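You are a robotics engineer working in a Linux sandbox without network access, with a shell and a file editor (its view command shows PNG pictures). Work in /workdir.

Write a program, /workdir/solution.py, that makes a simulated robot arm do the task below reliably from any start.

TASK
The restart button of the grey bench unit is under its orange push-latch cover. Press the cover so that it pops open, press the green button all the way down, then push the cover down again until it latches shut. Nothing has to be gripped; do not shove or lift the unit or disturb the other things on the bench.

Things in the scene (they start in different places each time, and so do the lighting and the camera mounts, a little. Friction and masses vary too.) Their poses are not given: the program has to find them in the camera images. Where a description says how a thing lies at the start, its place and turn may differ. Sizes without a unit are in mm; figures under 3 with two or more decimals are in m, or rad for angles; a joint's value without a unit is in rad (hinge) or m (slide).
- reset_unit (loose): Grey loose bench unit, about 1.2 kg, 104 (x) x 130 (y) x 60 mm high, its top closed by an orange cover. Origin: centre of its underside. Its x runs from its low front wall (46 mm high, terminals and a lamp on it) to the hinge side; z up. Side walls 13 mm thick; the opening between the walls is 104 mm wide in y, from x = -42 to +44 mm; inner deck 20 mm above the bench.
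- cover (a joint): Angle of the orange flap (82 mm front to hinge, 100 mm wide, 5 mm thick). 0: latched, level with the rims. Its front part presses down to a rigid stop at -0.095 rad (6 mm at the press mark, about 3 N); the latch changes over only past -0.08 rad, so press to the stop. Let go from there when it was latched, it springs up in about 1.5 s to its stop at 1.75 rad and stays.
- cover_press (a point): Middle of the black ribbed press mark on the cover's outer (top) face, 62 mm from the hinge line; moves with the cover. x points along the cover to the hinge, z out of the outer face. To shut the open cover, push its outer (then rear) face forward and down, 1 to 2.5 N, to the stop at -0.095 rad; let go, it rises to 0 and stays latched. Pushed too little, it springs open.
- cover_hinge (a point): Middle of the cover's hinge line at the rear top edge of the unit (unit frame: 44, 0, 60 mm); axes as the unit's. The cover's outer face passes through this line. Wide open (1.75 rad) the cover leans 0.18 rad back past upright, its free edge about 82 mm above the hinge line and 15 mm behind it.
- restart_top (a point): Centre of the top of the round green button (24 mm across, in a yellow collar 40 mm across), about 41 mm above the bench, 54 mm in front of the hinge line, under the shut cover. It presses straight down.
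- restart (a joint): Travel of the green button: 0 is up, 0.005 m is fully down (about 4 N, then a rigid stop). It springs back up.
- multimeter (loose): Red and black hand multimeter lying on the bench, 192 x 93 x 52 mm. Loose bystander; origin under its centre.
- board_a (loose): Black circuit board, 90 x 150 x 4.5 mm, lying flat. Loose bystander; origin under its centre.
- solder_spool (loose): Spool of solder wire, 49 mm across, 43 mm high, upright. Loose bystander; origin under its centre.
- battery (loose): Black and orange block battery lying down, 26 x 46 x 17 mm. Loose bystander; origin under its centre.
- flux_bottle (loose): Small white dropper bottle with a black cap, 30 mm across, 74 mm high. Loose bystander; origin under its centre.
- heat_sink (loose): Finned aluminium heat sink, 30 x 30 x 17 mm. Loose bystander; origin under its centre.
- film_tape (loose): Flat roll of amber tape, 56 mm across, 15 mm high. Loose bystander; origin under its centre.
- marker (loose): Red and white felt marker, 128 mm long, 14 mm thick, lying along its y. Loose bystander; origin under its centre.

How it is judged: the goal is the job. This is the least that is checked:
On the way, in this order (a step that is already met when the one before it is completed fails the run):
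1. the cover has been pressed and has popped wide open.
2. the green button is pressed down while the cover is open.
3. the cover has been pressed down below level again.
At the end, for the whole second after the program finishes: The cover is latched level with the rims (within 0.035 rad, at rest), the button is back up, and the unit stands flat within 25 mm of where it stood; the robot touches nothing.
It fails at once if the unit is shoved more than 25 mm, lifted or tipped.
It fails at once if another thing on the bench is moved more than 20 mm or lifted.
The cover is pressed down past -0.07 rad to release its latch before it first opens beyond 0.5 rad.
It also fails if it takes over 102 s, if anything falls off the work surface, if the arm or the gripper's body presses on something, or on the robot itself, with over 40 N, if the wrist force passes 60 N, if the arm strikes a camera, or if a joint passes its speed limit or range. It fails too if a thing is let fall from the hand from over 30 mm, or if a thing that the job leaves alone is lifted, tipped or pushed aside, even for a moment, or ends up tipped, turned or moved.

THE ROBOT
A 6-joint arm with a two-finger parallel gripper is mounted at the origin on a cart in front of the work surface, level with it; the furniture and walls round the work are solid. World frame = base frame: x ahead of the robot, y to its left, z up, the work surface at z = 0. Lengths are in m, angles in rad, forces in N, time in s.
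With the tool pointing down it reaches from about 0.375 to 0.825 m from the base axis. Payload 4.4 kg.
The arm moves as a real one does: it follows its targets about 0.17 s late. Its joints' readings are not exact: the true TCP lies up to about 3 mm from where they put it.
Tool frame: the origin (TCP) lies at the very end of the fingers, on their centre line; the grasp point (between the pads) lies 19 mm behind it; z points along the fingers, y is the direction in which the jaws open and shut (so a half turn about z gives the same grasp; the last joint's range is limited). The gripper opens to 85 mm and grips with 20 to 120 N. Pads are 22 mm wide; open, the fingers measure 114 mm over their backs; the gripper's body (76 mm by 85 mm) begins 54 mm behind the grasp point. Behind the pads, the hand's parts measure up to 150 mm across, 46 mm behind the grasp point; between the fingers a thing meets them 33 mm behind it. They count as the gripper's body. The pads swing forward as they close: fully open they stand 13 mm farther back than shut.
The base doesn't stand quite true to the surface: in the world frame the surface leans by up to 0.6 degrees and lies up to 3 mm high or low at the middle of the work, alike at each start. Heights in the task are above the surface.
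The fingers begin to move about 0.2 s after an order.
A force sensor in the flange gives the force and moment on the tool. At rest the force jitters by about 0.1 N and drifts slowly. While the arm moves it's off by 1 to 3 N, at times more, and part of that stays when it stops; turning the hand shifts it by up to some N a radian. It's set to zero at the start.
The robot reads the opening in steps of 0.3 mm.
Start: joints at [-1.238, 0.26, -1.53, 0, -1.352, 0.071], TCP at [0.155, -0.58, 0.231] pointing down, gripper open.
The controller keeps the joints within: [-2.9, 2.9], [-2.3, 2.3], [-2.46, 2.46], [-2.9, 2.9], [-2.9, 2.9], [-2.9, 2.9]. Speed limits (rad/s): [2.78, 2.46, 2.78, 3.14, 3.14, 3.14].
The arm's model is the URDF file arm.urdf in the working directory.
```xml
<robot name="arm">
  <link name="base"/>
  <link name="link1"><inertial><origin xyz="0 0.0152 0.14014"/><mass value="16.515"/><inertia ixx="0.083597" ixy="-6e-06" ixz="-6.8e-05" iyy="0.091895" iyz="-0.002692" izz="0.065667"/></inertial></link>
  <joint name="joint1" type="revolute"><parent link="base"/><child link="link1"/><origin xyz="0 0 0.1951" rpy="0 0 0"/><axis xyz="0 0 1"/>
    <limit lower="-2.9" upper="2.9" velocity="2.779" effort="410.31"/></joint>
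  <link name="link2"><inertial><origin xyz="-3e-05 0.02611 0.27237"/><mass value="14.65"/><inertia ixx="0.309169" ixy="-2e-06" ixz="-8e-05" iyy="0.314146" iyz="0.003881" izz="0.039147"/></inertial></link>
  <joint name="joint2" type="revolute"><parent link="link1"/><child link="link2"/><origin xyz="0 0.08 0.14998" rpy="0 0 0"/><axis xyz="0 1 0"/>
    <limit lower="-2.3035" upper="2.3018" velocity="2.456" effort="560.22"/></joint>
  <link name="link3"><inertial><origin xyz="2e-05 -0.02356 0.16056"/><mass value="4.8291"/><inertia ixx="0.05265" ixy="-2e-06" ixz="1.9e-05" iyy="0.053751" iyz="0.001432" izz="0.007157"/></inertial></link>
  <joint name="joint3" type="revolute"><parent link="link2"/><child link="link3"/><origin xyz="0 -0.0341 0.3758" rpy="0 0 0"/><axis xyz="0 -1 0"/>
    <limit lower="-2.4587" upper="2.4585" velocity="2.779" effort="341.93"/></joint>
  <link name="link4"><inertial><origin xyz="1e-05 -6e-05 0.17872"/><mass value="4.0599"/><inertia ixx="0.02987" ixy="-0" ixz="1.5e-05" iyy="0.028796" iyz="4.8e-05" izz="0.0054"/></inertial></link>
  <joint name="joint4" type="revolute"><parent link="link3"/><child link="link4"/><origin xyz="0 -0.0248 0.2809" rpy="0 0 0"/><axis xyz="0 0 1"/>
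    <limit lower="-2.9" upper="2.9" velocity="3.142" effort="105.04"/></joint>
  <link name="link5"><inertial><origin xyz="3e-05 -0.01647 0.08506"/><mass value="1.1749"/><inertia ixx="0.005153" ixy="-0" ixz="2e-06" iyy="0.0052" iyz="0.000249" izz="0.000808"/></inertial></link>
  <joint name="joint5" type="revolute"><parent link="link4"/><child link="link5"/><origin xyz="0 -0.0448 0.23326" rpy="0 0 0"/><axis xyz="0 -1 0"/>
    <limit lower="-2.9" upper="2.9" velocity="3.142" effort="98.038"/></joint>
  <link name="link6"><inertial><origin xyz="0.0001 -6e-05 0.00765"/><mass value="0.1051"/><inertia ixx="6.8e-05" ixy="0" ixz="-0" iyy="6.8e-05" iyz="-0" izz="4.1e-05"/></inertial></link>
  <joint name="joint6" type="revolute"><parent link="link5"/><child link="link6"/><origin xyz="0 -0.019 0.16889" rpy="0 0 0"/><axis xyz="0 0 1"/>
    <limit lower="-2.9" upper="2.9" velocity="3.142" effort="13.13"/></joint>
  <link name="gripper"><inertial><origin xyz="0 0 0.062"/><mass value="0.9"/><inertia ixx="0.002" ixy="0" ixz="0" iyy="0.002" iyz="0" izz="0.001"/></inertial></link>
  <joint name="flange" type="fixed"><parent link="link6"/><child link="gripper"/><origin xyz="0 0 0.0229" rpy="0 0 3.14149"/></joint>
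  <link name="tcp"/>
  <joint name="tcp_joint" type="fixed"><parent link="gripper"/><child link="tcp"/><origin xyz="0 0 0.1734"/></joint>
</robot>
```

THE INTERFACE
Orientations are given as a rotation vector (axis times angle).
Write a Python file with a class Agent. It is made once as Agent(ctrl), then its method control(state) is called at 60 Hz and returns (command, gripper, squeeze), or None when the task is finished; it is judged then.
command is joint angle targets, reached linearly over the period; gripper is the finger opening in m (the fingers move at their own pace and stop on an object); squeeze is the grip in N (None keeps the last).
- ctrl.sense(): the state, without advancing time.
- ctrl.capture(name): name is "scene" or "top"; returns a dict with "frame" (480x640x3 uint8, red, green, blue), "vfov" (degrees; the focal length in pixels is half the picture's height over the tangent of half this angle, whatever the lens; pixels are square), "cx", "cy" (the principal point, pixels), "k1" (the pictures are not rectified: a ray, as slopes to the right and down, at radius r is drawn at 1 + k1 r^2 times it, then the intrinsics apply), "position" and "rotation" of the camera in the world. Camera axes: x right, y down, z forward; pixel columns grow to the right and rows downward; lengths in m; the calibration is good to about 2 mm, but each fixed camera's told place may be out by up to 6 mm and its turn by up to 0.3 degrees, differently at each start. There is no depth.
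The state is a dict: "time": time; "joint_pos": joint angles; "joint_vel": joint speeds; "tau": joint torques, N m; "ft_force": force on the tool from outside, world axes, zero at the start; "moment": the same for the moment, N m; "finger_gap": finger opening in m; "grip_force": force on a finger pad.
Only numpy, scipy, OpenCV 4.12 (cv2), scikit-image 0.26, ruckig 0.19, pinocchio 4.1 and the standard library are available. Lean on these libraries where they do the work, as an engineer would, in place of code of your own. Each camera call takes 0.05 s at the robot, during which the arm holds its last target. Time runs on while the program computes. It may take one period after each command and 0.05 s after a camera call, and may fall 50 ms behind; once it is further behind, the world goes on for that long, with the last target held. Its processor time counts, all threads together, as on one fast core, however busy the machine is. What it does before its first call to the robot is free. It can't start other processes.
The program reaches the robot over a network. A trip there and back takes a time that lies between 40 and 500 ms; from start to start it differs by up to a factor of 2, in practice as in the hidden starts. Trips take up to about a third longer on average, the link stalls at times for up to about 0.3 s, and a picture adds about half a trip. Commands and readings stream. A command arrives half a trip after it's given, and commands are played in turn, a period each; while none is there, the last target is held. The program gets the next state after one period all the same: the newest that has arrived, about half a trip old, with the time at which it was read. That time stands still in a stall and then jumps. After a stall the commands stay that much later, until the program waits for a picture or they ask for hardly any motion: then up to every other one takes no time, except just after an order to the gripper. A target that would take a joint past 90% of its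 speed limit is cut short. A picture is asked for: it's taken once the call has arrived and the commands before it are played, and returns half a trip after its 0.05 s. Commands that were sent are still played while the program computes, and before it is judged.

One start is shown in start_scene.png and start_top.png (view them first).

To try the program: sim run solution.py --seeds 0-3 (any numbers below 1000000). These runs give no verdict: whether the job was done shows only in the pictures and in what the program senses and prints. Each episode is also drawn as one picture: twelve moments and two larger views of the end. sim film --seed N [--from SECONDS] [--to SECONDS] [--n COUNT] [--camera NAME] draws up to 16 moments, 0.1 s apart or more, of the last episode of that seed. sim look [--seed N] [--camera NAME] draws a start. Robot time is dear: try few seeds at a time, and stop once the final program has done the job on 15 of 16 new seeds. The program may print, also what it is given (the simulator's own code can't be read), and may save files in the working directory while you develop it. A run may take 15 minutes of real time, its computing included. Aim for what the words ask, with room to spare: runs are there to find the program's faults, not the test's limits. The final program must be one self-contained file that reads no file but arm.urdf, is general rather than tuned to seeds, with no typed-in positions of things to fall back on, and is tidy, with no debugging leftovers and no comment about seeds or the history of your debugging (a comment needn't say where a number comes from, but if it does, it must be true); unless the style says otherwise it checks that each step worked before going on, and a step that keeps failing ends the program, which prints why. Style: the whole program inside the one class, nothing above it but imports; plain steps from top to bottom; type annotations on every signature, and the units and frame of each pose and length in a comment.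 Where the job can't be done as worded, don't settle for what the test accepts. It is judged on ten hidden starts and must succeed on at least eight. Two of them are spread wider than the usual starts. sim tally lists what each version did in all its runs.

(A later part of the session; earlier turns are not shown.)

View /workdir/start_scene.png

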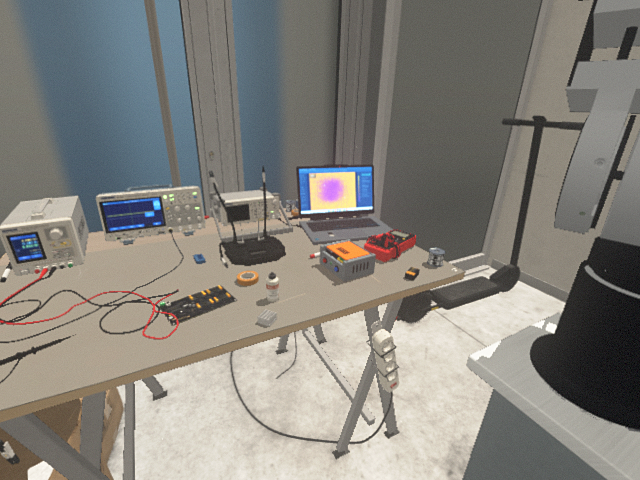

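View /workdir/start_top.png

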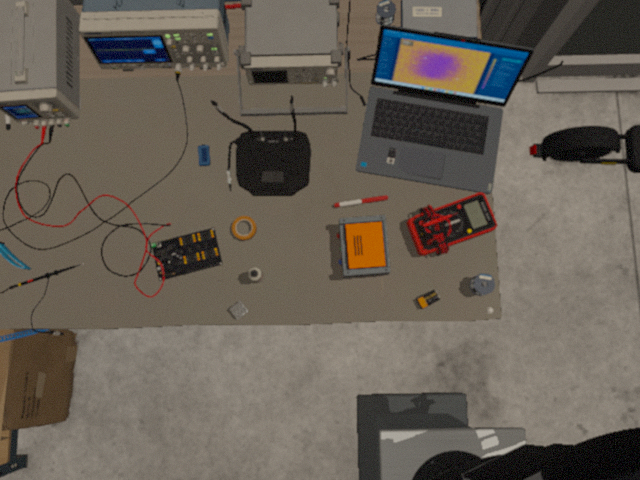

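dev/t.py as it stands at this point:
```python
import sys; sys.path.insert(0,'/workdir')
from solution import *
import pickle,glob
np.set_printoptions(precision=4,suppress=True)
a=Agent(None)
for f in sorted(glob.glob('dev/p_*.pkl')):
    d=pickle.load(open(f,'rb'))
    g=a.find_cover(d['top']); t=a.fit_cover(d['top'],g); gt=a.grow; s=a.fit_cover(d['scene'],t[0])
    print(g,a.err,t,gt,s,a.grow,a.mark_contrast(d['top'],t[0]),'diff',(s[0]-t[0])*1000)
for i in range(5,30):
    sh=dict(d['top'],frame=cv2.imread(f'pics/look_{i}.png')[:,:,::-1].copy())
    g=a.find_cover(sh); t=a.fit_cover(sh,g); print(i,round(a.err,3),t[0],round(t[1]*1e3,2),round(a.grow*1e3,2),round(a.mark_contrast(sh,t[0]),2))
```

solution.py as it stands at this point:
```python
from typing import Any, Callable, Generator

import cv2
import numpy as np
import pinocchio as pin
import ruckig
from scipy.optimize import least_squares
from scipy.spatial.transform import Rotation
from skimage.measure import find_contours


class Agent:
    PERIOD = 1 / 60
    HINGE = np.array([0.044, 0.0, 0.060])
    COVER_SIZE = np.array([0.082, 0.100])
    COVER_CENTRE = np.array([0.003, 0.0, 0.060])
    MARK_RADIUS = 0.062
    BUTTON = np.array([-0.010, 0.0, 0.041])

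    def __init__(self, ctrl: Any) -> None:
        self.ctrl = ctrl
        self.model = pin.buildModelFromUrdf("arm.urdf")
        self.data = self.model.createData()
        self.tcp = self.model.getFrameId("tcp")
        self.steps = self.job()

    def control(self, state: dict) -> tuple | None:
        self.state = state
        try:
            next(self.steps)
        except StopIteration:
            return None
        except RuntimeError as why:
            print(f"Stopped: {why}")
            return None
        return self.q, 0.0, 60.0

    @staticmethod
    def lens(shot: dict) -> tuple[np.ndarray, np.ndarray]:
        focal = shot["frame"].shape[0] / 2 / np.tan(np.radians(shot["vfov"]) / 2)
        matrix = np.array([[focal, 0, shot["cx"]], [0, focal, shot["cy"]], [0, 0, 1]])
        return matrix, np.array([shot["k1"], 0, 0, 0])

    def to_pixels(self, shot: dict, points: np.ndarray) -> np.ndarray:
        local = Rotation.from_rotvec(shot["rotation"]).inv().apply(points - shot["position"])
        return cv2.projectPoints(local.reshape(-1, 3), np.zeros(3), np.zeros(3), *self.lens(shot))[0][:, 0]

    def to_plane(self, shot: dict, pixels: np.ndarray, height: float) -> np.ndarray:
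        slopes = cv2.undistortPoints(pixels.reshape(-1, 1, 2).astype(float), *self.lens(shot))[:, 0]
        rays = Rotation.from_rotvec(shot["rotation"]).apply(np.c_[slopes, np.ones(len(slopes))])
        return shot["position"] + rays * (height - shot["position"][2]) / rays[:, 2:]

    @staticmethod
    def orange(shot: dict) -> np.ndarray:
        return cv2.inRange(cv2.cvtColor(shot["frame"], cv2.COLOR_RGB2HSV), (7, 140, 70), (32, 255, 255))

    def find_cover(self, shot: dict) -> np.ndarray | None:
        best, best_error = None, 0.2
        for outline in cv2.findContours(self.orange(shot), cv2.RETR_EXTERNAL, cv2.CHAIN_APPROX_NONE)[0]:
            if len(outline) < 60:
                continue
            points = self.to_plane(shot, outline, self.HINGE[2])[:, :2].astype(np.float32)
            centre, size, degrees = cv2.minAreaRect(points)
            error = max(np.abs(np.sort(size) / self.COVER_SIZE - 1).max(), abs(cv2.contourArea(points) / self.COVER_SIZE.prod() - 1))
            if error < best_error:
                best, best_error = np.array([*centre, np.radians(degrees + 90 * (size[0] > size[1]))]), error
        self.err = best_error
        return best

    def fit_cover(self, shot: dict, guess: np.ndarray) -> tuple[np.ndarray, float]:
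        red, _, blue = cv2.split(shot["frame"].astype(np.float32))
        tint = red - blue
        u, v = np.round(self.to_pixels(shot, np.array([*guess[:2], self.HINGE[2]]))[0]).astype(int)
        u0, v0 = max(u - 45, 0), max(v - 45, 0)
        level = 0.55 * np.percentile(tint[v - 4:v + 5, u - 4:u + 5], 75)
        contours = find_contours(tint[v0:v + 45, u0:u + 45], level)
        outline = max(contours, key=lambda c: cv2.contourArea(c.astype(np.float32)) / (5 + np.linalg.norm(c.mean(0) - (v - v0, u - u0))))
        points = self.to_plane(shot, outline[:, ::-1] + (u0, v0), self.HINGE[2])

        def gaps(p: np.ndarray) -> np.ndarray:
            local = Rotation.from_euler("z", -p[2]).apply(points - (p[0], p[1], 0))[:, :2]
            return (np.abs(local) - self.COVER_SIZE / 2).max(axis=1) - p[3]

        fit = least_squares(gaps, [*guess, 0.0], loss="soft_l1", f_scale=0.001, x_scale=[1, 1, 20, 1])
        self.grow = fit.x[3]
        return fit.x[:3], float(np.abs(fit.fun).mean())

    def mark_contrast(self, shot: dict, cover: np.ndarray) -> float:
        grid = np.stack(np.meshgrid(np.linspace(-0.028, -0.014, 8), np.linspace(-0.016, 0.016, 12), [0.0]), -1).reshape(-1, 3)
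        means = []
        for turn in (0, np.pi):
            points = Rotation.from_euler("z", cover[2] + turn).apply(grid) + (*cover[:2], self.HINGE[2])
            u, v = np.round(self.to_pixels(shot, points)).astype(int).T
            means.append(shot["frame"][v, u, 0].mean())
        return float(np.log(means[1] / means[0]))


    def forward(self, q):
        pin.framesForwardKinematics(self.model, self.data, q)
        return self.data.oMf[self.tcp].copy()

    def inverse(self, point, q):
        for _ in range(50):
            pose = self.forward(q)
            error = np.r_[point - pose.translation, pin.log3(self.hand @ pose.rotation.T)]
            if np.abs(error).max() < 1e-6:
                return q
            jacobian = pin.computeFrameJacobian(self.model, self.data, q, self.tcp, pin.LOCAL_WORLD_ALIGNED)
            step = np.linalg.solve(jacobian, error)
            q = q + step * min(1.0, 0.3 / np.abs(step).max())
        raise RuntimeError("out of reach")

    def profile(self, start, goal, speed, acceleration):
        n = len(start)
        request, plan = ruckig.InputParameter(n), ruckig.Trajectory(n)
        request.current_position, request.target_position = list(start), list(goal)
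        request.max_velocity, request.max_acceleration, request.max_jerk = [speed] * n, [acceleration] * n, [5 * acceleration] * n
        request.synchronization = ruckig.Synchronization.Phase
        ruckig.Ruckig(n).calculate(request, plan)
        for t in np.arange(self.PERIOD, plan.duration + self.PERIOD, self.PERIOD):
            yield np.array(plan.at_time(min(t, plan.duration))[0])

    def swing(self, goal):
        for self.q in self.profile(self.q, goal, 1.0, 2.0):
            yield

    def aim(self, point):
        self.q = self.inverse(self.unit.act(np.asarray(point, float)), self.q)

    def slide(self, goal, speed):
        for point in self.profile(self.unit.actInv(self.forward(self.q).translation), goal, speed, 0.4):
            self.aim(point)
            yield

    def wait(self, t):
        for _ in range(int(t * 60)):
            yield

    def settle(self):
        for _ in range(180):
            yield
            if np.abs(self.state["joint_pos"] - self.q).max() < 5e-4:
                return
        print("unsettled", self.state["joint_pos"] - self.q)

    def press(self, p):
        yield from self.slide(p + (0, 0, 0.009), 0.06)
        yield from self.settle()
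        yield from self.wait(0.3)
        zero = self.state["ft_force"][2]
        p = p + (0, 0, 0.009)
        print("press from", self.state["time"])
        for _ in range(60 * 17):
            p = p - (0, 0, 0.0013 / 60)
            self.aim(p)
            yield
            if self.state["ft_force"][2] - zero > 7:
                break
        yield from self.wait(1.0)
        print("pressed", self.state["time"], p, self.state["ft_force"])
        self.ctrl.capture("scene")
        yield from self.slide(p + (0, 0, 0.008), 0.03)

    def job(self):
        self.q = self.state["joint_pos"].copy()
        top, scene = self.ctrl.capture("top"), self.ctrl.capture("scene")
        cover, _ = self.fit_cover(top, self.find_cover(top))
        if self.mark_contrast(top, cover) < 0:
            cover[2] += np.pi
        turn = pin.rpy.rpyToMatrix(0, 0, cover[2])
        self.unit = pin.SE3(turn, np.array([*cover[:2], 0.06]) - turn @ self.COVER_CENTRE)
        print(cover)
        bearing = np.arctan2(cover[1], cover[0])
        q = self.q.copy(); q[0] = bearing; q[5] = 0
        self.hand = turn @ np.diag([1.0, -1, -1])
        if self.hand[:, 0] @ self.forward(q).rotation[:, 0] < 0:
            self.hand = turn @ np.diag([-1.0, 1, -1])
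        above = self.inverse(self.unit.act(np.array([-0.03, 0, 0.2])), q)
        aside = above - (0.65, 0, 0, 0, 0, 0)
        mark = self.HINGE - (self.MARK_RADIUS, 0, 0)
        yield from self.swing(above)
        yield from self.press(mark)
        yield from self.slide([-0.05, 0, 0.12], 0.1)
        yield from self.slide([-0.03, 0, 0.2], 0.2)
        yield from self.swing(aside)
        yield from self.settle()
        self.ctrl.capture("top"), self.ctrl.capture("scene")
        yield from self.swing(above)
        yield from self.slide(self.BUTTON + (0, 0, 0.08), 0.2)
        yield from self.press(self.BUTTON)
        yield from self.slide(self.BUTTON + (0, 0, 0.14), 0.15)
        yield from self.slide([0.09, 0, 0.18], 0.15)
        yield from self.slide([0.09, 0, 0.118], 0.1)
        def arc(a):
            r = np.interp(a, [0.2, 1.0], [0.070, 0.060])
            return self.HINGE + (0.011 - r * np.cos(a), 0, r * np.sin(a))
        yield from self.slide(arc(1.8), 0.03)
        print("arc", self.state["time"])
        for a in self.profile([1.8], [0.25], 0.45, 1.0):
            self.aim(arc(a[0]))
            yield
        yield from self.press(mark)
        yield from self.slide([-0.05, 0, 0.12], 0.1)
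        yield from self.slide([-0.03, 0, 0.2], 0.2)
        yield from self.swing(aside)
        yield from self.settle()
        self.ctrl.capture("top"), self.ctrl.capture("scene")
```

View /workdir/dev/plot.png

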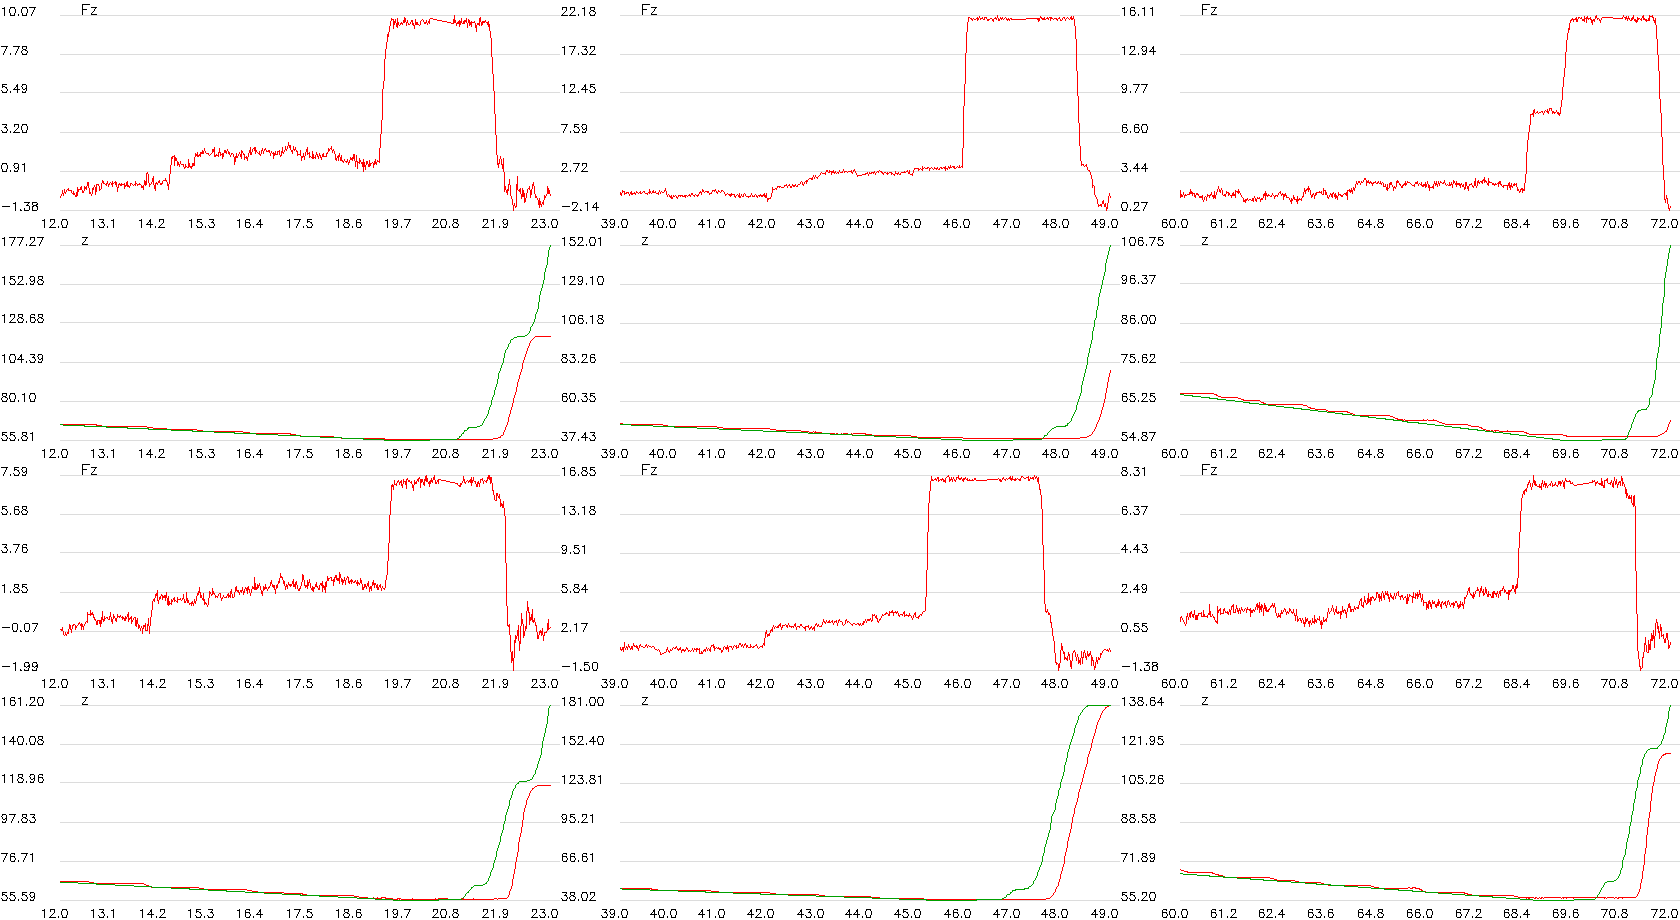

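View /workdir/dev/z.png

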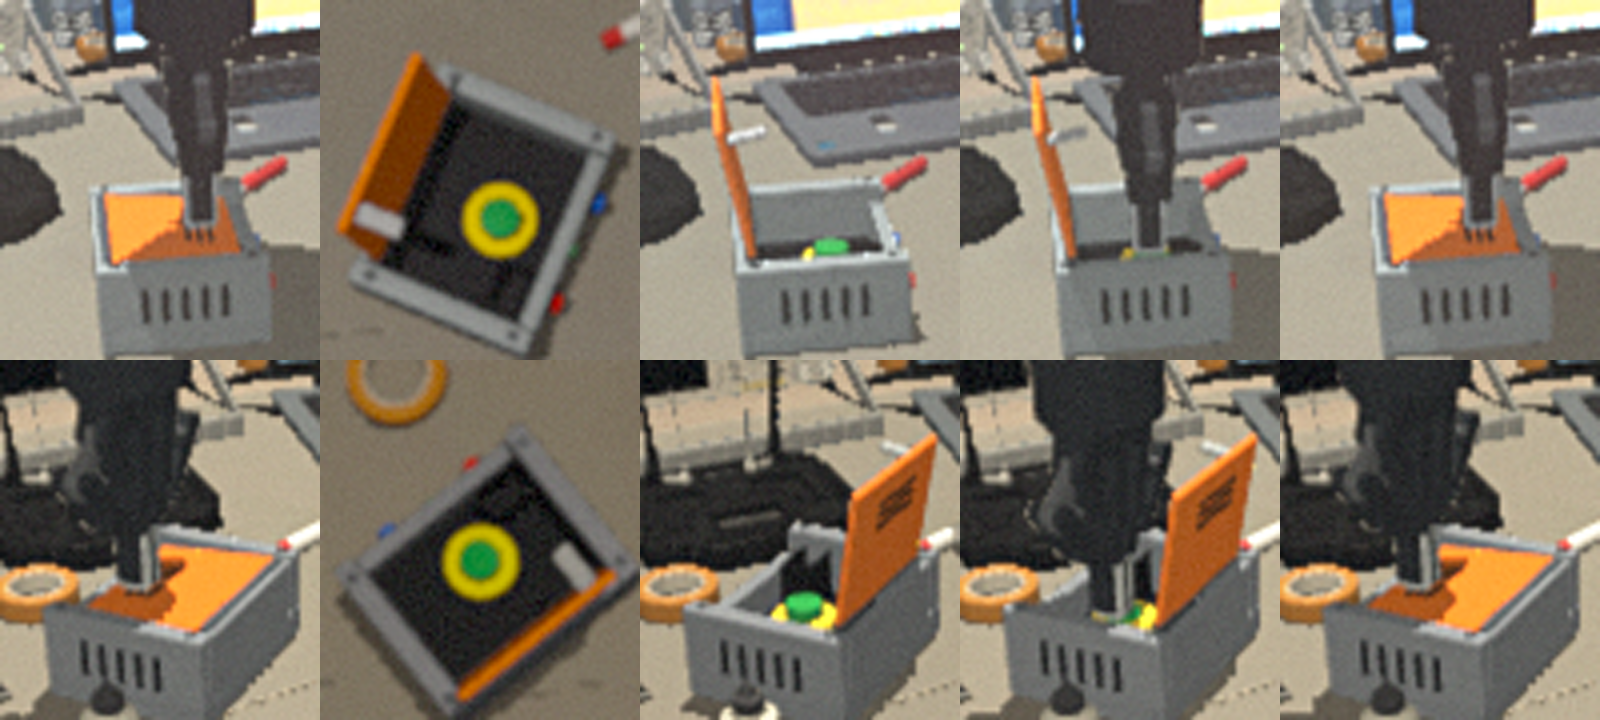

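```bash
cd /workdir; cat > solution.py <<'E'
from collections.abc import Generator, Iterator
from typing import Any

import cv2
import numpy as np
import pinocchio as pin
import ruckig
from scipy.optimize import least_squares
from scipy.spatial.transform import Rotation
from skimage.measure import find_contours


class Agent:
    """Pops the unit's cover open, presses the restart button and latches the cover again.

    All pushing is done with the tips of the shut fingers, pointing down. Each step is a
    generator that sets the joint target and yields once per control period.

    Lengths are in m, angles in rad, forces in N and times in s. Two frames are used:
    world (the robot's base) and unit (origin under the unit's centre, x to the hinge, z up).
    """

    PERIOD = 1 / 60  # s
    TRIES = 3
    SQUEEZE = 60.0  # N

    # The unit's shape; m, unit frame.
    HINGE = np.array([0.044, 0.0, 0.060])
    COVER_CENTRE = np.array([0.003, 0.0, 0.060])
    COVER_SIZE = np.array([0.082, 0.100])
    MARK = np.array([-0.018, 0.0, 0.060])
    BUTTON = np.array([-0.010, 0.0, 0.041])

    # Places of the TCP; m, unit frame.
    COVER_STOP = np.array([-0.018, 0.0, 0.055])  # on the mark, the cover at its lower stop
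    BUTTON_STOP = np.array([-0.010, 0.0, 0.036])  # on the button, fully down
    CLEAR = np.array([-0.050, 0.0, 0.120])  # in front of the cover's sweep
    ABOVE = np.array([-0.030, 0.0, 0.175])  # higher than the open cover
    BEHIND = np.array([0.094, 0.0, 0.118])  # behind the open cover, below its free edge

    PAD_HALF_WIDTH = 0.011  # m, along the unit's x
    STOP_FORCE = 8.0  # N, well over the springs of the cover and the button

    def __init__(self, ctrl: Any) -> None:
        self.ctrl = ctrl
        self.model = pin.buildModelFromUrdf("arm.urdf")
        self.data = self.model.createData()
        self.tcp = self.model.getFrameId("tcp")
        self.state: dict = {}
        self.q = np.zeros(6)  # joint target, rad
        self.unit = pin.SE3.Identity()  # the unit's pose as the top camera sees it; m, world
        self.offset = np.zeros(3)  # correction of that pose for the arm; m, world
        self.hand = np.eye(3)  # the tool's orientation, world
        self.steps = self.job()

    def control(self, state: dict) -> tuple[np.ndarray, float, float] | None:
        self.state = state
        try:
            next(self.steps)
        except StopIteration:
            return None
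        except RuntimeError as why:
            print(f"Stopped: {why}")
            return None
        return self.q, 0.0, self.SQUEEZE

    # ------------------------------------------------------------------ the job

    def job(self) -> Iterator[None]:
        self.q = self.state["joint_pos"].copy()
        self.locate_unit()
        self.choose_hand()
        yield from self.open_cover()
        yield from self.press_button()
        yield from self.shut_cover()

    def locate_unit(self) -> None:
        """Finds the unit's pose from above, then corrects it across the scene camera's view."""
        for _ in range(self.TRIES):
            unit = self.find_shut_unit(self.ctrl.capture("top"))
            if unit is not None:
                break
        else:
            raise RuntimeError("the top camera shows no shut orange cover with a press mark")
        self.unit = unit

        # The two cameras are about equally good across the scene camera's line of sight.
        scene = self.ctrl.capture("scene")
        expected = self.unit.act(self.MARK)  # m, world
        seen = self.find_mark(scene, expected)
        if seen is not None:
            across = np.cross([0.0, 0.0, 1.0], expected - scene["position"])
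            across /= np.linalg.norm(across)
            apart = (seen - expected) @ across  # m
            if abs(apart) < 0.018:
                self.offset = 0.5 * apart * across

    def choose_hand(self) -> None:
        """Lays the jaws' axis along the hinge, the way round that turns the last joint least."""
        neutral = self.forward(self.facing_unit()).rotation
        options = [self.unit.rotation @ np.diag([side, -side, -1.0]) for side in (1.0, -1.0)]
        self.hand = max(options, key=lambda hand: hand[:, 0] @ neutral[:, 0])

    def open_cover(self) -> Iterator[None]:
        for _ in range(self.TRIES):
            yield from self.go_above()
            height, _ = yield from self.press(self.COVER_STOP, slack=0.009)
            if height is not None:
                self.offset[2] += height
            yield from self.withdraw()
            if self.sees_open_cover(self.ctrl.capture("top")):
                if height is None:
                    raise RuntimeError("the cover opened, but its stop was not felt")
                print("The cover is open.")
                return
        raise RuntimeError("the cover does not pop open")

    def press_button(self) -> Iterator[None]:
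        yield from self.go_above()
        for shift in (0.0, 0.008, -0.008):  # m, along the unit's y
            stop = self.BUTTON_STOP + (0.0, shift, 0.0)
            yield from self.slide(stop + (0.0, 0.0, 0.060), 0.15)
            height, spring = yield from self.press(stop, slack=0.004)
            # The button, unlike its collar or a wall, pushes back before it stops.
            if height is not None and abs(height) < 0.003 and spring > 1.0:
                print(f"The button went down to its stop against a spring of {spring:.1f} N.")
                yield from self.slide(stop + (0.0, 0.0, 0.060), 0.1)
                yield from self.slide(self.ABOVE, 0.15)
                return
        yield from self.slide(self.ABOVE, 0.1)
        raise RuntimeError("the button's spring and stop were not felt")

    def shut_cover(self) -> Iterator[None]:
        for _ in range(self.TRIES):
            yield from self.go_above()
            yield from self.slide(np.array([*self.BEHIND[:2], self.ABOVE[2]]), 0.15)
            yield from self.slide(self.BEHIND, 0.08)
            yield from self.slide(self.on_cover(1.8), 0.03)
            for (angle,) in self.profile(np.array([1.8]), np.array([0.2]), 0.4, 1.0):
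                self.aim(self.on_cover(angle))
                yield
            yield from self.press(self.COVER_STOP, slack=0.003)
            yield from self.withdraw()
            for _ in range(self.TRIES):
                top = self.ctrl.capture("top")
                unit = self.find_shut_unit(top)
                if unit is not None:
                    moved = np.linalg.norm(unit.translation - self.unit.translation)  # m
                    print(f"The cover is latched; the unit has moved {1000 * moved:.1f} mm.")
                    return
                if self.sees_open_cover(top):
                    break
            else:
                raise RuntimeError("the cover looks neither shut nor open")
        raise RuntimeError("the cover does not stay latched")

    def on_cover(self, angle: float) -> np.ndarray:
        """TCP (m, unit frame) that holds the cover at an angle with the pads' front edge."""
        radius = np.interp(angle, [0.2, 1.0], [0.070, 0.060])  # m, from the hinge line
        return self.HINGE + (self.PAD_HALF_WIDTH - radius * np.cos(angle), 0.0, radius * np.sin(angle))

    def press(self, stop: np.ndarray, slack: float) -> Generator[None, None, tuple[float | None, float]]:
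        """Presses down to a rigid stop, expected within slack (m) of stop (m, unit frame), and lets go.

        Returns how far above the expected place it lay (m; None if none was felt) and the
        force (N) just short of it. The last stretch is slow because the readings come late.
        """
        start = stop + (0.0, 0.0, slack + 0.008)
        yield from self.slide(start, 0.06)
        zero = yield from self.force_at_rest()
        target, trace, height, spring = start.copy(), [], None, 0.0
        while height is None and target[2] > stop[2] - slack - 0.002:
            target[2] -= (0.005 if target[2] > stop[2] + slack else 0.001) * self.PERIOD
            self.aim(target)
            yield
            level = self.tip(self.state["joint_pos"])[2] - stop[2]  # m
            force = self.state["ft_force"][2] - zero
            trace.append((level, force))
            if force > self.STOP_FORCE and (yield from self.force_at_rest()) - zero > self.STOP_FORCE - 1:
                height = level
                before = [f for z, f in trace if 0.0007 < z - height < 0.003]
                spring = float(np.median(before)) if before else 0.0
        yield from self.slide(np.array([*stop[:2], target[2] + 0.008]), 0.02)
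        return height, spring

    def force_at_rest(self) -> Generator[None, None, float]:
        """Holds still until the readings have caught up; returns the upward force on the tool (N)."""
        yield from self.settle()
        forces = []
        for _ in range(30):
            yield
            forces.append(self.state["ft_force"][2])
        return float(np.mean(forces[-12:]))

    # ------------------------------------------------------------------ motion

    def go_above(self) -> Iterator[None]:
        yield from self.swing(self.inverse(self.ABOVE, self.facing_unit()))

    def withdraw(self) -> Iterator[None]:
        """Leaves the cover free to spring up and takes the arm out of the top camera's view."""
        yield from self.slide(self.CLEAR, 0.1)
        yield from self.slide(self.ABOVE, 0.15)
        yield from self.swing(self.q - (0.65, 0.0, 0.0, 0.0, 0.0, 0.0))
        yield from self.settle()

    def facing_unit(self) -> np.ndarray:
        """The present joint target (rad), turned toward the unit and with the last joint centred."""
        x, y, _ = self.unit.translation
        return np.array([np.arctan2(y, x), *self.q[1:5], 0.0])

    def swing(self, goal: np.ndarray) -> Iterator[None]:
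        """Moves in joint space to goal (rad)."""
        for q in self.profile(self.q, goal, 1.0, 2.0):
            self.q = q
            yield

    def slide(self, goal: np.ndarray, speed: float) -> Iterator[None]:
        """Moves the TCP in a straight line to goal (m, unit frame) at speed (m/s)."""
        for point in self.profile(self.tip(self.q), goal, speed, 0.4):
            self.aim(point)
            yield

    def settle(self) -> Iterator[None]:
        """Waits until the joints' readings have reached the target."""
        for _ in range(round(3.0 / self.PERIOD)):
            yield
            if np.abs(self.state["joint_pos"] - self.q).max() < 0.005:
                return
        raise RuntimeError("the arm does not reach its target")

    def profile(self, start: np.ndarray, goal: np.ndarray, speed: float, acceleration: float) -> Iterator[np.ndarray]:
        """One point a period along the straight line from start to goal, from rest to rest."""
        count = len(start)
        request, plan = ruckig.InputParameter(count), ruckig.Trajectory(count)
        request.current_position = list(start)
        request.target_position = list(goal)
        request.max_velocity = [speed] * count
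        request.max_acceleration = [acceleration] * count
        request.max_jerk = [5 * acceleration] * count
        request.synchronization = ruckig.Synchronization.Phase
        ruckig.Ruckig(count).calculate(request, plan)
        for time in np.arange(self.PERIOD, plan.duration + self.PERIOD, self.PERIOD):
            yield np.array(plan.at_time(min(time, plan.duration))[0])

    def aim(self, point: np.ndarray) -> None:
        """Sets the joint target that puts the TCP at point (m, unit frame)."""
        self.q = self.inverse(point, self.q)

    def tip(self, q: np.ndarray) -> np.ndarray:
        """The TCP's place (m, unit frame) at the joint angles q."""
        return self.unit.actInv(self.forward(q).translation - self.offset)

    def forward(self, q: np.ndarray) -> pin.SE3:
        """The TCP's pose (m, world) at the joint angles q."""
        pin.framesForwardKinematics(self.model, self.data, q)
        return self.data.oMf[self.tcp].copy()

    def inverse(self, point: np.ndarray, q: np.ndarray) -> np.ndarray:
        """Joint angles near q that put the TCP at point (m, unit frame), the hand as chosen."""
        goal = self.unit.act(point) + self.offset  # m, world
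        for _ in range(50):
            pose = self.forward(q)
            error = np.r_[goal - pose.translation, pin.log3(self.hand @ pose.rotation.T)]
            if np.abs(error).max() < 1e-7:
                return q
            jacobian = pin.computeFrameJacobian(self.model, self.data, q, self.tcp, pin.LOCAL_WORLD_ALIGNED)
            step = np.linalg.solve(jacobian, error)
            q = q + step * min(1.0, 0.3 / np.abs(step).max())
        raise RuntimeError(f"the point {goal.round(3)} m is out of reach")

    # ------------------------------------------------------------------ vision

    def find_shut_unit(self, top: dict) -> pin.SE3 | None:
        """The unit's pose (m, world) from a top picture; None unless its cover lies shut."""
        for outline in self.orange_outlines(top):
            corners = self.to_plane(top, outline, self.HINGE[2])[:, :2].astype(np.float32)
            centre, size, degrees = cv2.minAreaRect(corners)
            right_size = np.abs(np.sort(size) / self.COVER_SIZE - 1).max() < 0.15
            if not right_size or cv2.contourArea(corners) < 0.8 * np.prod(size):
                continue
            x, y, yaw = self.fit_rectangle(corners, [*centre, np.radians(degrees + 90 * (size[0] > size[1]))])
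            middle = np.array([x, y, self.HINGE[2]])  # m, world
            mark = self.find_mark(top, middle)
            if mark is None:
                continue
            ahead = (middle - mark)[:2] @ (np.cos(yaw), np.sin(yaw))  # m, the mark lies away from the hinge
            if abs(ahead) > 0.010:
                turn = pin.rpy.rpyToMatrix(0.0, 0.0, yaw + np.pi * (ahead < 0))
                return pin.SE3(turn, middle - turn @ self.COVER_CENTRE)
        return None

    def fit_rectangle(self, outline: np.ndarray, guess: list[float]) -> np.ndarray:
        """Fits the cover's rectangle to an outline (m, world x and y): x, y (m) and yaw (rad)."""

        def gaps(p: np.ndarray) -> np.ndarray:
            x, y, yaw, blur = p
            local = (outline - (x, y)) @ pin.rpy.rpyToMatrix(0.0, 0.0, yaw)[:2, :2]
            return (np.abs(local) - self.COVER_SIZE / 2).max(axis=1) - blur

        return least_squares(gaps, [*guess, 0.0], loss="soft_l1", f_scale=0.001, x_scale=[1, 1, 20, 1]).x[:3]

    def find_mark(self, shot: dict, near: np.ndarray) -> np.ndarray | None:
        """The middle of the press mark (m, world): the dark patch in the orange round near (m, world)."""
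        u, v = np.round(self.to_pixels(shot, near)[0]).astype(int)
        reach = 45  # pixels
        corner = np.maximum([u - reach, v - reach], 0)
        window = shot["frame"][corner[1]:max(v + reach, 1), corner[0]:max(u + reach, 1)]
        if window.size == 0:
            return None
        outlines, _ = cv2.findContours(self.orange(window), cv2.RETR_EXTERNAL, cv2.CHAIN_APPROX_SIMPLE)
        if not outlines:
            return None
        cover = np.zeros(window.shape[:2], np.uint8)
        cv2.fillConvexPoly(cover, cv2.convexHull(max(outlines, key=cv2.contourArea)), 1)
        inside = cv2.erode(cover, np.ones((3, 3), np.uint8))
        red = window[:, :, 0].astype(np.float32) * cover
        filled = cv2.morphologyEx(red, cv2.MORPH_CLOSE, np.ones((7, 7), np.uint8))
        darkness = np.maximum(1 - red / np.maximum(filled, 1) - 0.2, 0) * inside
        count, patches = cv2.connectedComponents(cv2.dilate((darkness > 0).astype(np.uint8), np.ones((3, 3), np.uint8)))
        patch = max(range(count), key=lambda label: darkness[patches == label].sum())
        moments = cv2.moments(darkness * (patches == patch))
        if moments["m00"] < 3:
            return None
        pixel = corner + np.array([moments["m10"], moments["m01"]]) / moments["m00"]
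        return self.to_plane(shot, pixel, self.HINGE[2])[0]

    def sees_open_cover(self, top: dict) -> bool:
        """Whether a top picture shows the green button, and no cover over the deck behind it."""
        button = self.sample(top, self.BUTTON, (0.006, 0.006))
        green = cv2.inRange(cv2.cvtColor(button, cv2.COLOR_RGB2HSV), (45, 80, 30), (95, 255, 255))
        deck = self.sample(top, self.HINGE - (0.024, 0.0, 0.0), (0.002, 0.040))
        return np.mean(green > 0) > 0.5 and np.mean(self.orange(deck) > 0) < 0.6

    def sample(self, shot: dict, centre: np.ndarray, half: tuple[float, float]) -> np.ndarray:
        """The colours of a level rectangle with this centre and half size (m, unit frame)."""
        grid = np.stack(np.meshgrid(*(np.linspace(-h, h, 9) for h in half), [0.0]), axis=-1).reshape(-1, 3)
        points = (grid + centre) @ self.unit.rotation.T + self.unit.translation  # m, world
        pixels = self.to_pixels(shot, points).astype(np.float32).reshape(9, 9, 2)
        return cv2.remap(shot["frame"], pixels, None, cv2.INTER_LINEAR)

    def orange_outlines(self, shot: dict) -> list[np.ndarray]:
        """The outlines (pixels: column, row) of the picture's larger orange patches."""
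        soft = cv2.GaussianBlur(self.orange(shot["frame"]).astype(np.float32), (0, 0), 0.8)
        return [outline[:, ::-1] for outline in find_contours(soft, 127.0) if len(outline) > 80]

    @staticmethod
    def orange(picture: np.ndarray) -> np.ndarray:
        """Mask of the cover's colour, which the lighting takes from reddish to yellow."""
        return cv2.inRange(cv2.cvtColor(picture, cv2.COLOR_RGB2HSV), (6, 140, 60), (33, 255, 255))

    def to_pixels(self, shot: dict, points: np.ndarray) -> np.ndarray:
        """Where points (m, world) are drawn (pixels: column, row)."""
        local = Rotation.from_rotvec(shot["rotation"]).inv().apply(points - shot["position"])
        return cv2.projectPoints(local.reshape(-1, 3), np.zeros(3), np.zeros(3), *self.lens(shot))[0][:, 0]

    def to_plane(self, shot: dict, pixels: np.ndarray, height: float) -> np.ndarray:
        """The points (m, world) at this height (m) that are drawn at pixels (column, row)."""
        slopes = cv2.undistortPoints(np.array(pixels, float).reshape(-1, 1, 2), *self.lens(shot))[:, 0]
        rays = Rotation.from_rotvec(shot["rotation"]).apply(np.c_[slopes, np.ones(len(slopes))])
        return shot["position"] + rays * (height - shot["position"][2]) / rays[:, 2:]

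    @staticmethod
    def lens(shot: dict) -> tuple[np.ndarray, np.ndarray]:
        """OpenCV's camera matrix (pixels) and distortion coefficients."""
        focal = shot["frame"].shape[0] / 2 / np.tan(np.radians(shot["vfov"]) / 2)
        matrix = np.array([[focal, 0.0, shot["cx"]], [0.0, focal, shot["cy"]], [0.0, 0.0, 1.0]])
        return matrix, np.array([shot["k1"], 0.0, 0.0, 0.0])
E
for s in $(seq 28 67); do sim look --seed $s --camera top; done | tail -1
cat > dev/t.py <<'E'
import sys; sys.path.insert(0,'/workdir')
from solution import *
import pickle,glob,time
np.set_printoptions(precision=4,suppress=True)
class C:
    def capture(s,n): return d[n]
a=Agent(C())
for f in sorted(glob.glob('dev/p_*.pkl')):
    d=pickle.load(open(f,'rb')); t=time.process_time(); a.locate_unit(); t=time.process_time()-t
    m=a.unit.act(a.MARK)
    print(m,a.offset*1e3,(a.find_mark(d['top'],m)-m)*1e3,(a.find_mark(d['scene'],m)-m)*1e3,a.sees_open_cover(d['top']),t)
for f in glob.glob('dev/log_*.pkl'):
    L=pickle.load(open(f,'rb')); a.unit=pin.SE3(L['unit'])
    print([(a.sees_open_cover(s),a.find_shut_unit(s) is not None) for n,s,_ in L['shots'] if n=='top'])
rng=np.random.default_rng(0); T=[]
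for f in sorted(glob.glob('pics/look_*.png'),key=lambda f:int(f[10:-4]))[4:]:
    sh=dict(d['top'],frame=cv2.imread(f)[:,:,::-1].copy())
    U=a.find_shut_unit(sh)
    if U is None: print(f,'NONE'); continue
    m=U.act(a.MARK); u,v=a.to_pixels(sh,m)[0]
    bad=0;worst=0
    for k in range(10):
        yy,xx=np.mgrid[:480,:640]; th=rng.uniform(0,6.3)
        S=np.where((xx-u)*np.cos(th)+(yy-v)*np.sin(th)>rng.uniform(-15,15),0.55,1.)
        s2=dict(sh,frame=(sh['frame']*S[...,None]).astype(np.uint8)); V=a.find_shut_unit(s2)
        if V is None: bad+=1
        else: worst=max(worst,np.linalg.norm(V.act(a.MARK)-m))
    print(f,U.translation[:2],round(np.hypot(*U.translation[:2]),3),(U.actInv(a.find_mark(sh,m))-a.MARK)[:2].round(4)*1e3,bad,round(worst*1e3,1))
    im=sh['frame'][:,:,::-1].copy(); cv2.circle(im,(int(u),int(v)),2,(255,0,0),-1); T.append(im[int(v)-50:int(v)+50,int(u)-50:int(u)+50])
T=T[:len(T)//13*13]
cv2.imwrite('dev/m.png',np.vstack([np.hstack(T[i:i+13]) for i in range(0,len(T),13)]))
E
python3 dev/t.py
```

View /workdir/dev/m.png

```text
picture: /workdir/pics/look_69.png
[0.5084 0.293  0.06  ] [ 0.9881  1.8457 -0.    ] [ 3.9312 -3.5988  0.    ] [-44.4322  28.5351   0.    ] False 0.0257670430000001
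[0.5537 0.4301 0.06  ] [ 0.9881  1.8457 -0.    ] [-2.5884 -2.8739  0.    ] [19.7952 33.3378  0.    ] False 0.019106429000000036
[0.5409 0.2807 0.06  ] [-0.6405 -1.2044  0.    ] [3.3073 2.7303 0.    ] [-8.1554  1.247   0.    ] False 0.024723993999999916
[0.5339 0.2052 0.06  ] [ 2.2786  3.3704 -0.    ] [-2.1694  3.662   0.    ] [0.2983 9.6201 0.    ] False 0.02236183700000005
[(np.False_, True), (np.True_, False), (np.False_, True)]
[(np.False_, True), (np.True_, False), (np.False_, True)]
pics/look_5.png [0.5529 0.4264] 0.698 [3.5 0.8] 0 0.1
pics/look_6.png [0.5251 0.3213] 0.616 [ 3.8 -0.1] 0 0.0
pics/look_7.png [0.4817 0.2025] 0.523 [ 4.8 -2. ] 0 0.3
pics/look_8.png NONE
pics/look_9.png [0.4823 0.4124] 0.635 [4.1 0.4] 0 0.4
pics/look_10.png [0.4808 0.3766] 0.611 [ 4.2 -1.1] 0 0.1
pics/look_11.png [0.5074 0.2082] 0.548 [ 6.7 -0.1] 0 0.0
pics/look_12.png [0.5171 0.2334] 0.567 [ 4.1 -2.4] 0 0.0
pics/look_13.png [0.454  0.3259] 0.559 [4.6 0. ] 0 0.5
pics/look_14.png [0.5513 0.2056] 0.588 [ 4.4 -0.6] 0 0.1
pics/look_15.png [0.5616 0.1777] 0.589 [ 4.6 -1.7] 0 0.0
pics/look_16.png [0.4776 0.2676] 0.547 [ 4.2 -1.5] 0 0.1
pics/look_17.png NONE
pics/look_18.png [0.5531 0.2483] 0.606 [ 2.9 -2.7] 0 0.1
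pics/look_19.png [0.5374 0.2023] 0.574 [ 3.9 -0.4] 0 0.4
pics/look_20.png [0.477 0.308] 0.568 [ 4.9 -0.2] 0 0.3
pics/look_21.png [0.5026 0.3559] 0.616 [ 4.8 -0.4] 0 0.2
pics/look_22.png [0.5406 0.2851] 0.611 [ 4.6 -0.3] 0 0.0
pics/look_23.png NONE
pics/look_24.png [0.5639 0.229 ] 0.609 [ 6.1 -1.8] 0 0.4
pics/look_25.png [0.5863 0.2621] 0.642 [ 5.1 -2.9] 0 0.8
pics/look_26.png [0.4887 0.3046] 0.576 [4.7 0.5] 0 0.3
pics/look_27.png NONE
pics/look_28.png [0.545  0.2794] 0.612 [5.  0.9] 0 0.2
pics/look_29.png [0.5726 0.3147] 0.653 [4.3 0.7] 0 0.2
pics/look_30.png [0.5229 0.4263] 0.675 [4.2 1.3] 0 0.5
pics/look_31.png [0.4746 0.3446] 0.587 [3.9 3. ] 0 0.1
pics/look_32.png [0.4661 0.1434] 0.488 [ 4.5 -1.7] 0 0.3
pics/look_33.png NONE
pics/look_34.png [0.5207 0.2639] 0.584 [ 3.9 -1.4] 0 0.0
pics/look_35.png [0.4881 0.2806] 0.563 [6.3 0.4] 0 0.6
pics/look_36.png [0.4904 0.4029] 0.635 [4.4 0.2] 0 0.0
pics/look_37.png [0.4938 0.3137] 0.585 [ 5.2 -0.6] 0 0.1
pics/look_38.png [0.4878 0.3027] 0.574 [5.1 1.3] 0 0.4
pics/look_39.png [0.451  0.2178] 0.501 [5.5 0.8] 0 0.3
pics/look_40.png [0.4408 0.2451] 0.504 [ 4.4 -0.9] 0 0.1
pics/look_41.png [0.5119 0.2911] 0.589 [4.7 2.6] 1 0.0
pics/look_42.png [0.4691 0.305 ] 0.56 [ 4.6 -0.6] 0 0.0
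pics/look_43.png [0.4772 0.2219] 0.526 [4.1 0.4] 0 0.0
pics/look_44.png [0.4976 0.3085] 0.586 [5.  1.1] 0 0.1
pics/look_45.png [0.515  0.1616] 0.54 [5.3 1.3] 1 0.3
pics/look_46.png [0.4948 0.2333] 0.547 [5.4 0.4] 0 0.4
pics/look_47.png [0.5306 0.2891] 0.604 [ 4.3 -0.8] 0 0.2
pics/look_48.png [0.5472 0.1411] 0.565 [4.1 0.3] 0 0.5
pics/look_49.png [0.5206 0.3004] 0.601 [ 4.5 -0.1] 0 0.0
pics/look_50.png NONE
pics/look_51.png [0.5576 0.2413] 0.608 [3.5 0. ] 0 0.1
pics/look_52.png [0.5454 0.233 ] 0.593 [5.2 0.4] 0 0.4
pics/look_53.png [0.5756 0.2471] 0.626 [4.6 1.7] 0 0.2
pics/look_54.png [0.4822 0.293 ] 0.564 [ 5.2 -0.7] 0 0.4
pics/look_55.png [0.4718 0.2956] 0.557 [4.6 0.7] 0 0.4
pics/look_56.png NONE
pics/look_57.png [0.4881 0.3385] 0.594 [5.4 4.4] 0 0.3
pics/look_58.png [0.5176 0.155 ] 0.54 [ 5.1 -0.4] 0 0.6
pics/look_59.png [0.5373 0.2349] 0.586 [ 7.6 -0.9] 0 0.0
pics/look_60.png [0.5185 0.3321] 0.616 [ 4.6 -1.1] 0 0.1
pics/look_61.png [0.5619 0.2391] 0.611 [ 4.8 -0.2] 0 0.1
pics/look_62.png [0.4959 0.2547] 0.557 [ 4.7 -0.2] 0 0.4
pics/look_63.png [0.5081 0.3639] 0.625 [ 5.1 -0.2] 0 0.0
pics/look_64.png [0.4447 0.3386] 0.559 [ 4.9 -0.2] 0 0.3
pics/look_65.png [0.5438 0.2955] 0.619 [3.8 1.5] 0 0.0
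pics/look_66.png NONE
pics/look_67.png [0.4646 0.2963] 0.551 [5.1 0.5] 0 0.3
pics/look_68.png [0.5356 0.3185] 0.623 [4.3 0.1] 0 0.0
pics/look_69.png [0.5625 0.2044] 0.598 [ 4.5 -0. ] 0 0.2
```

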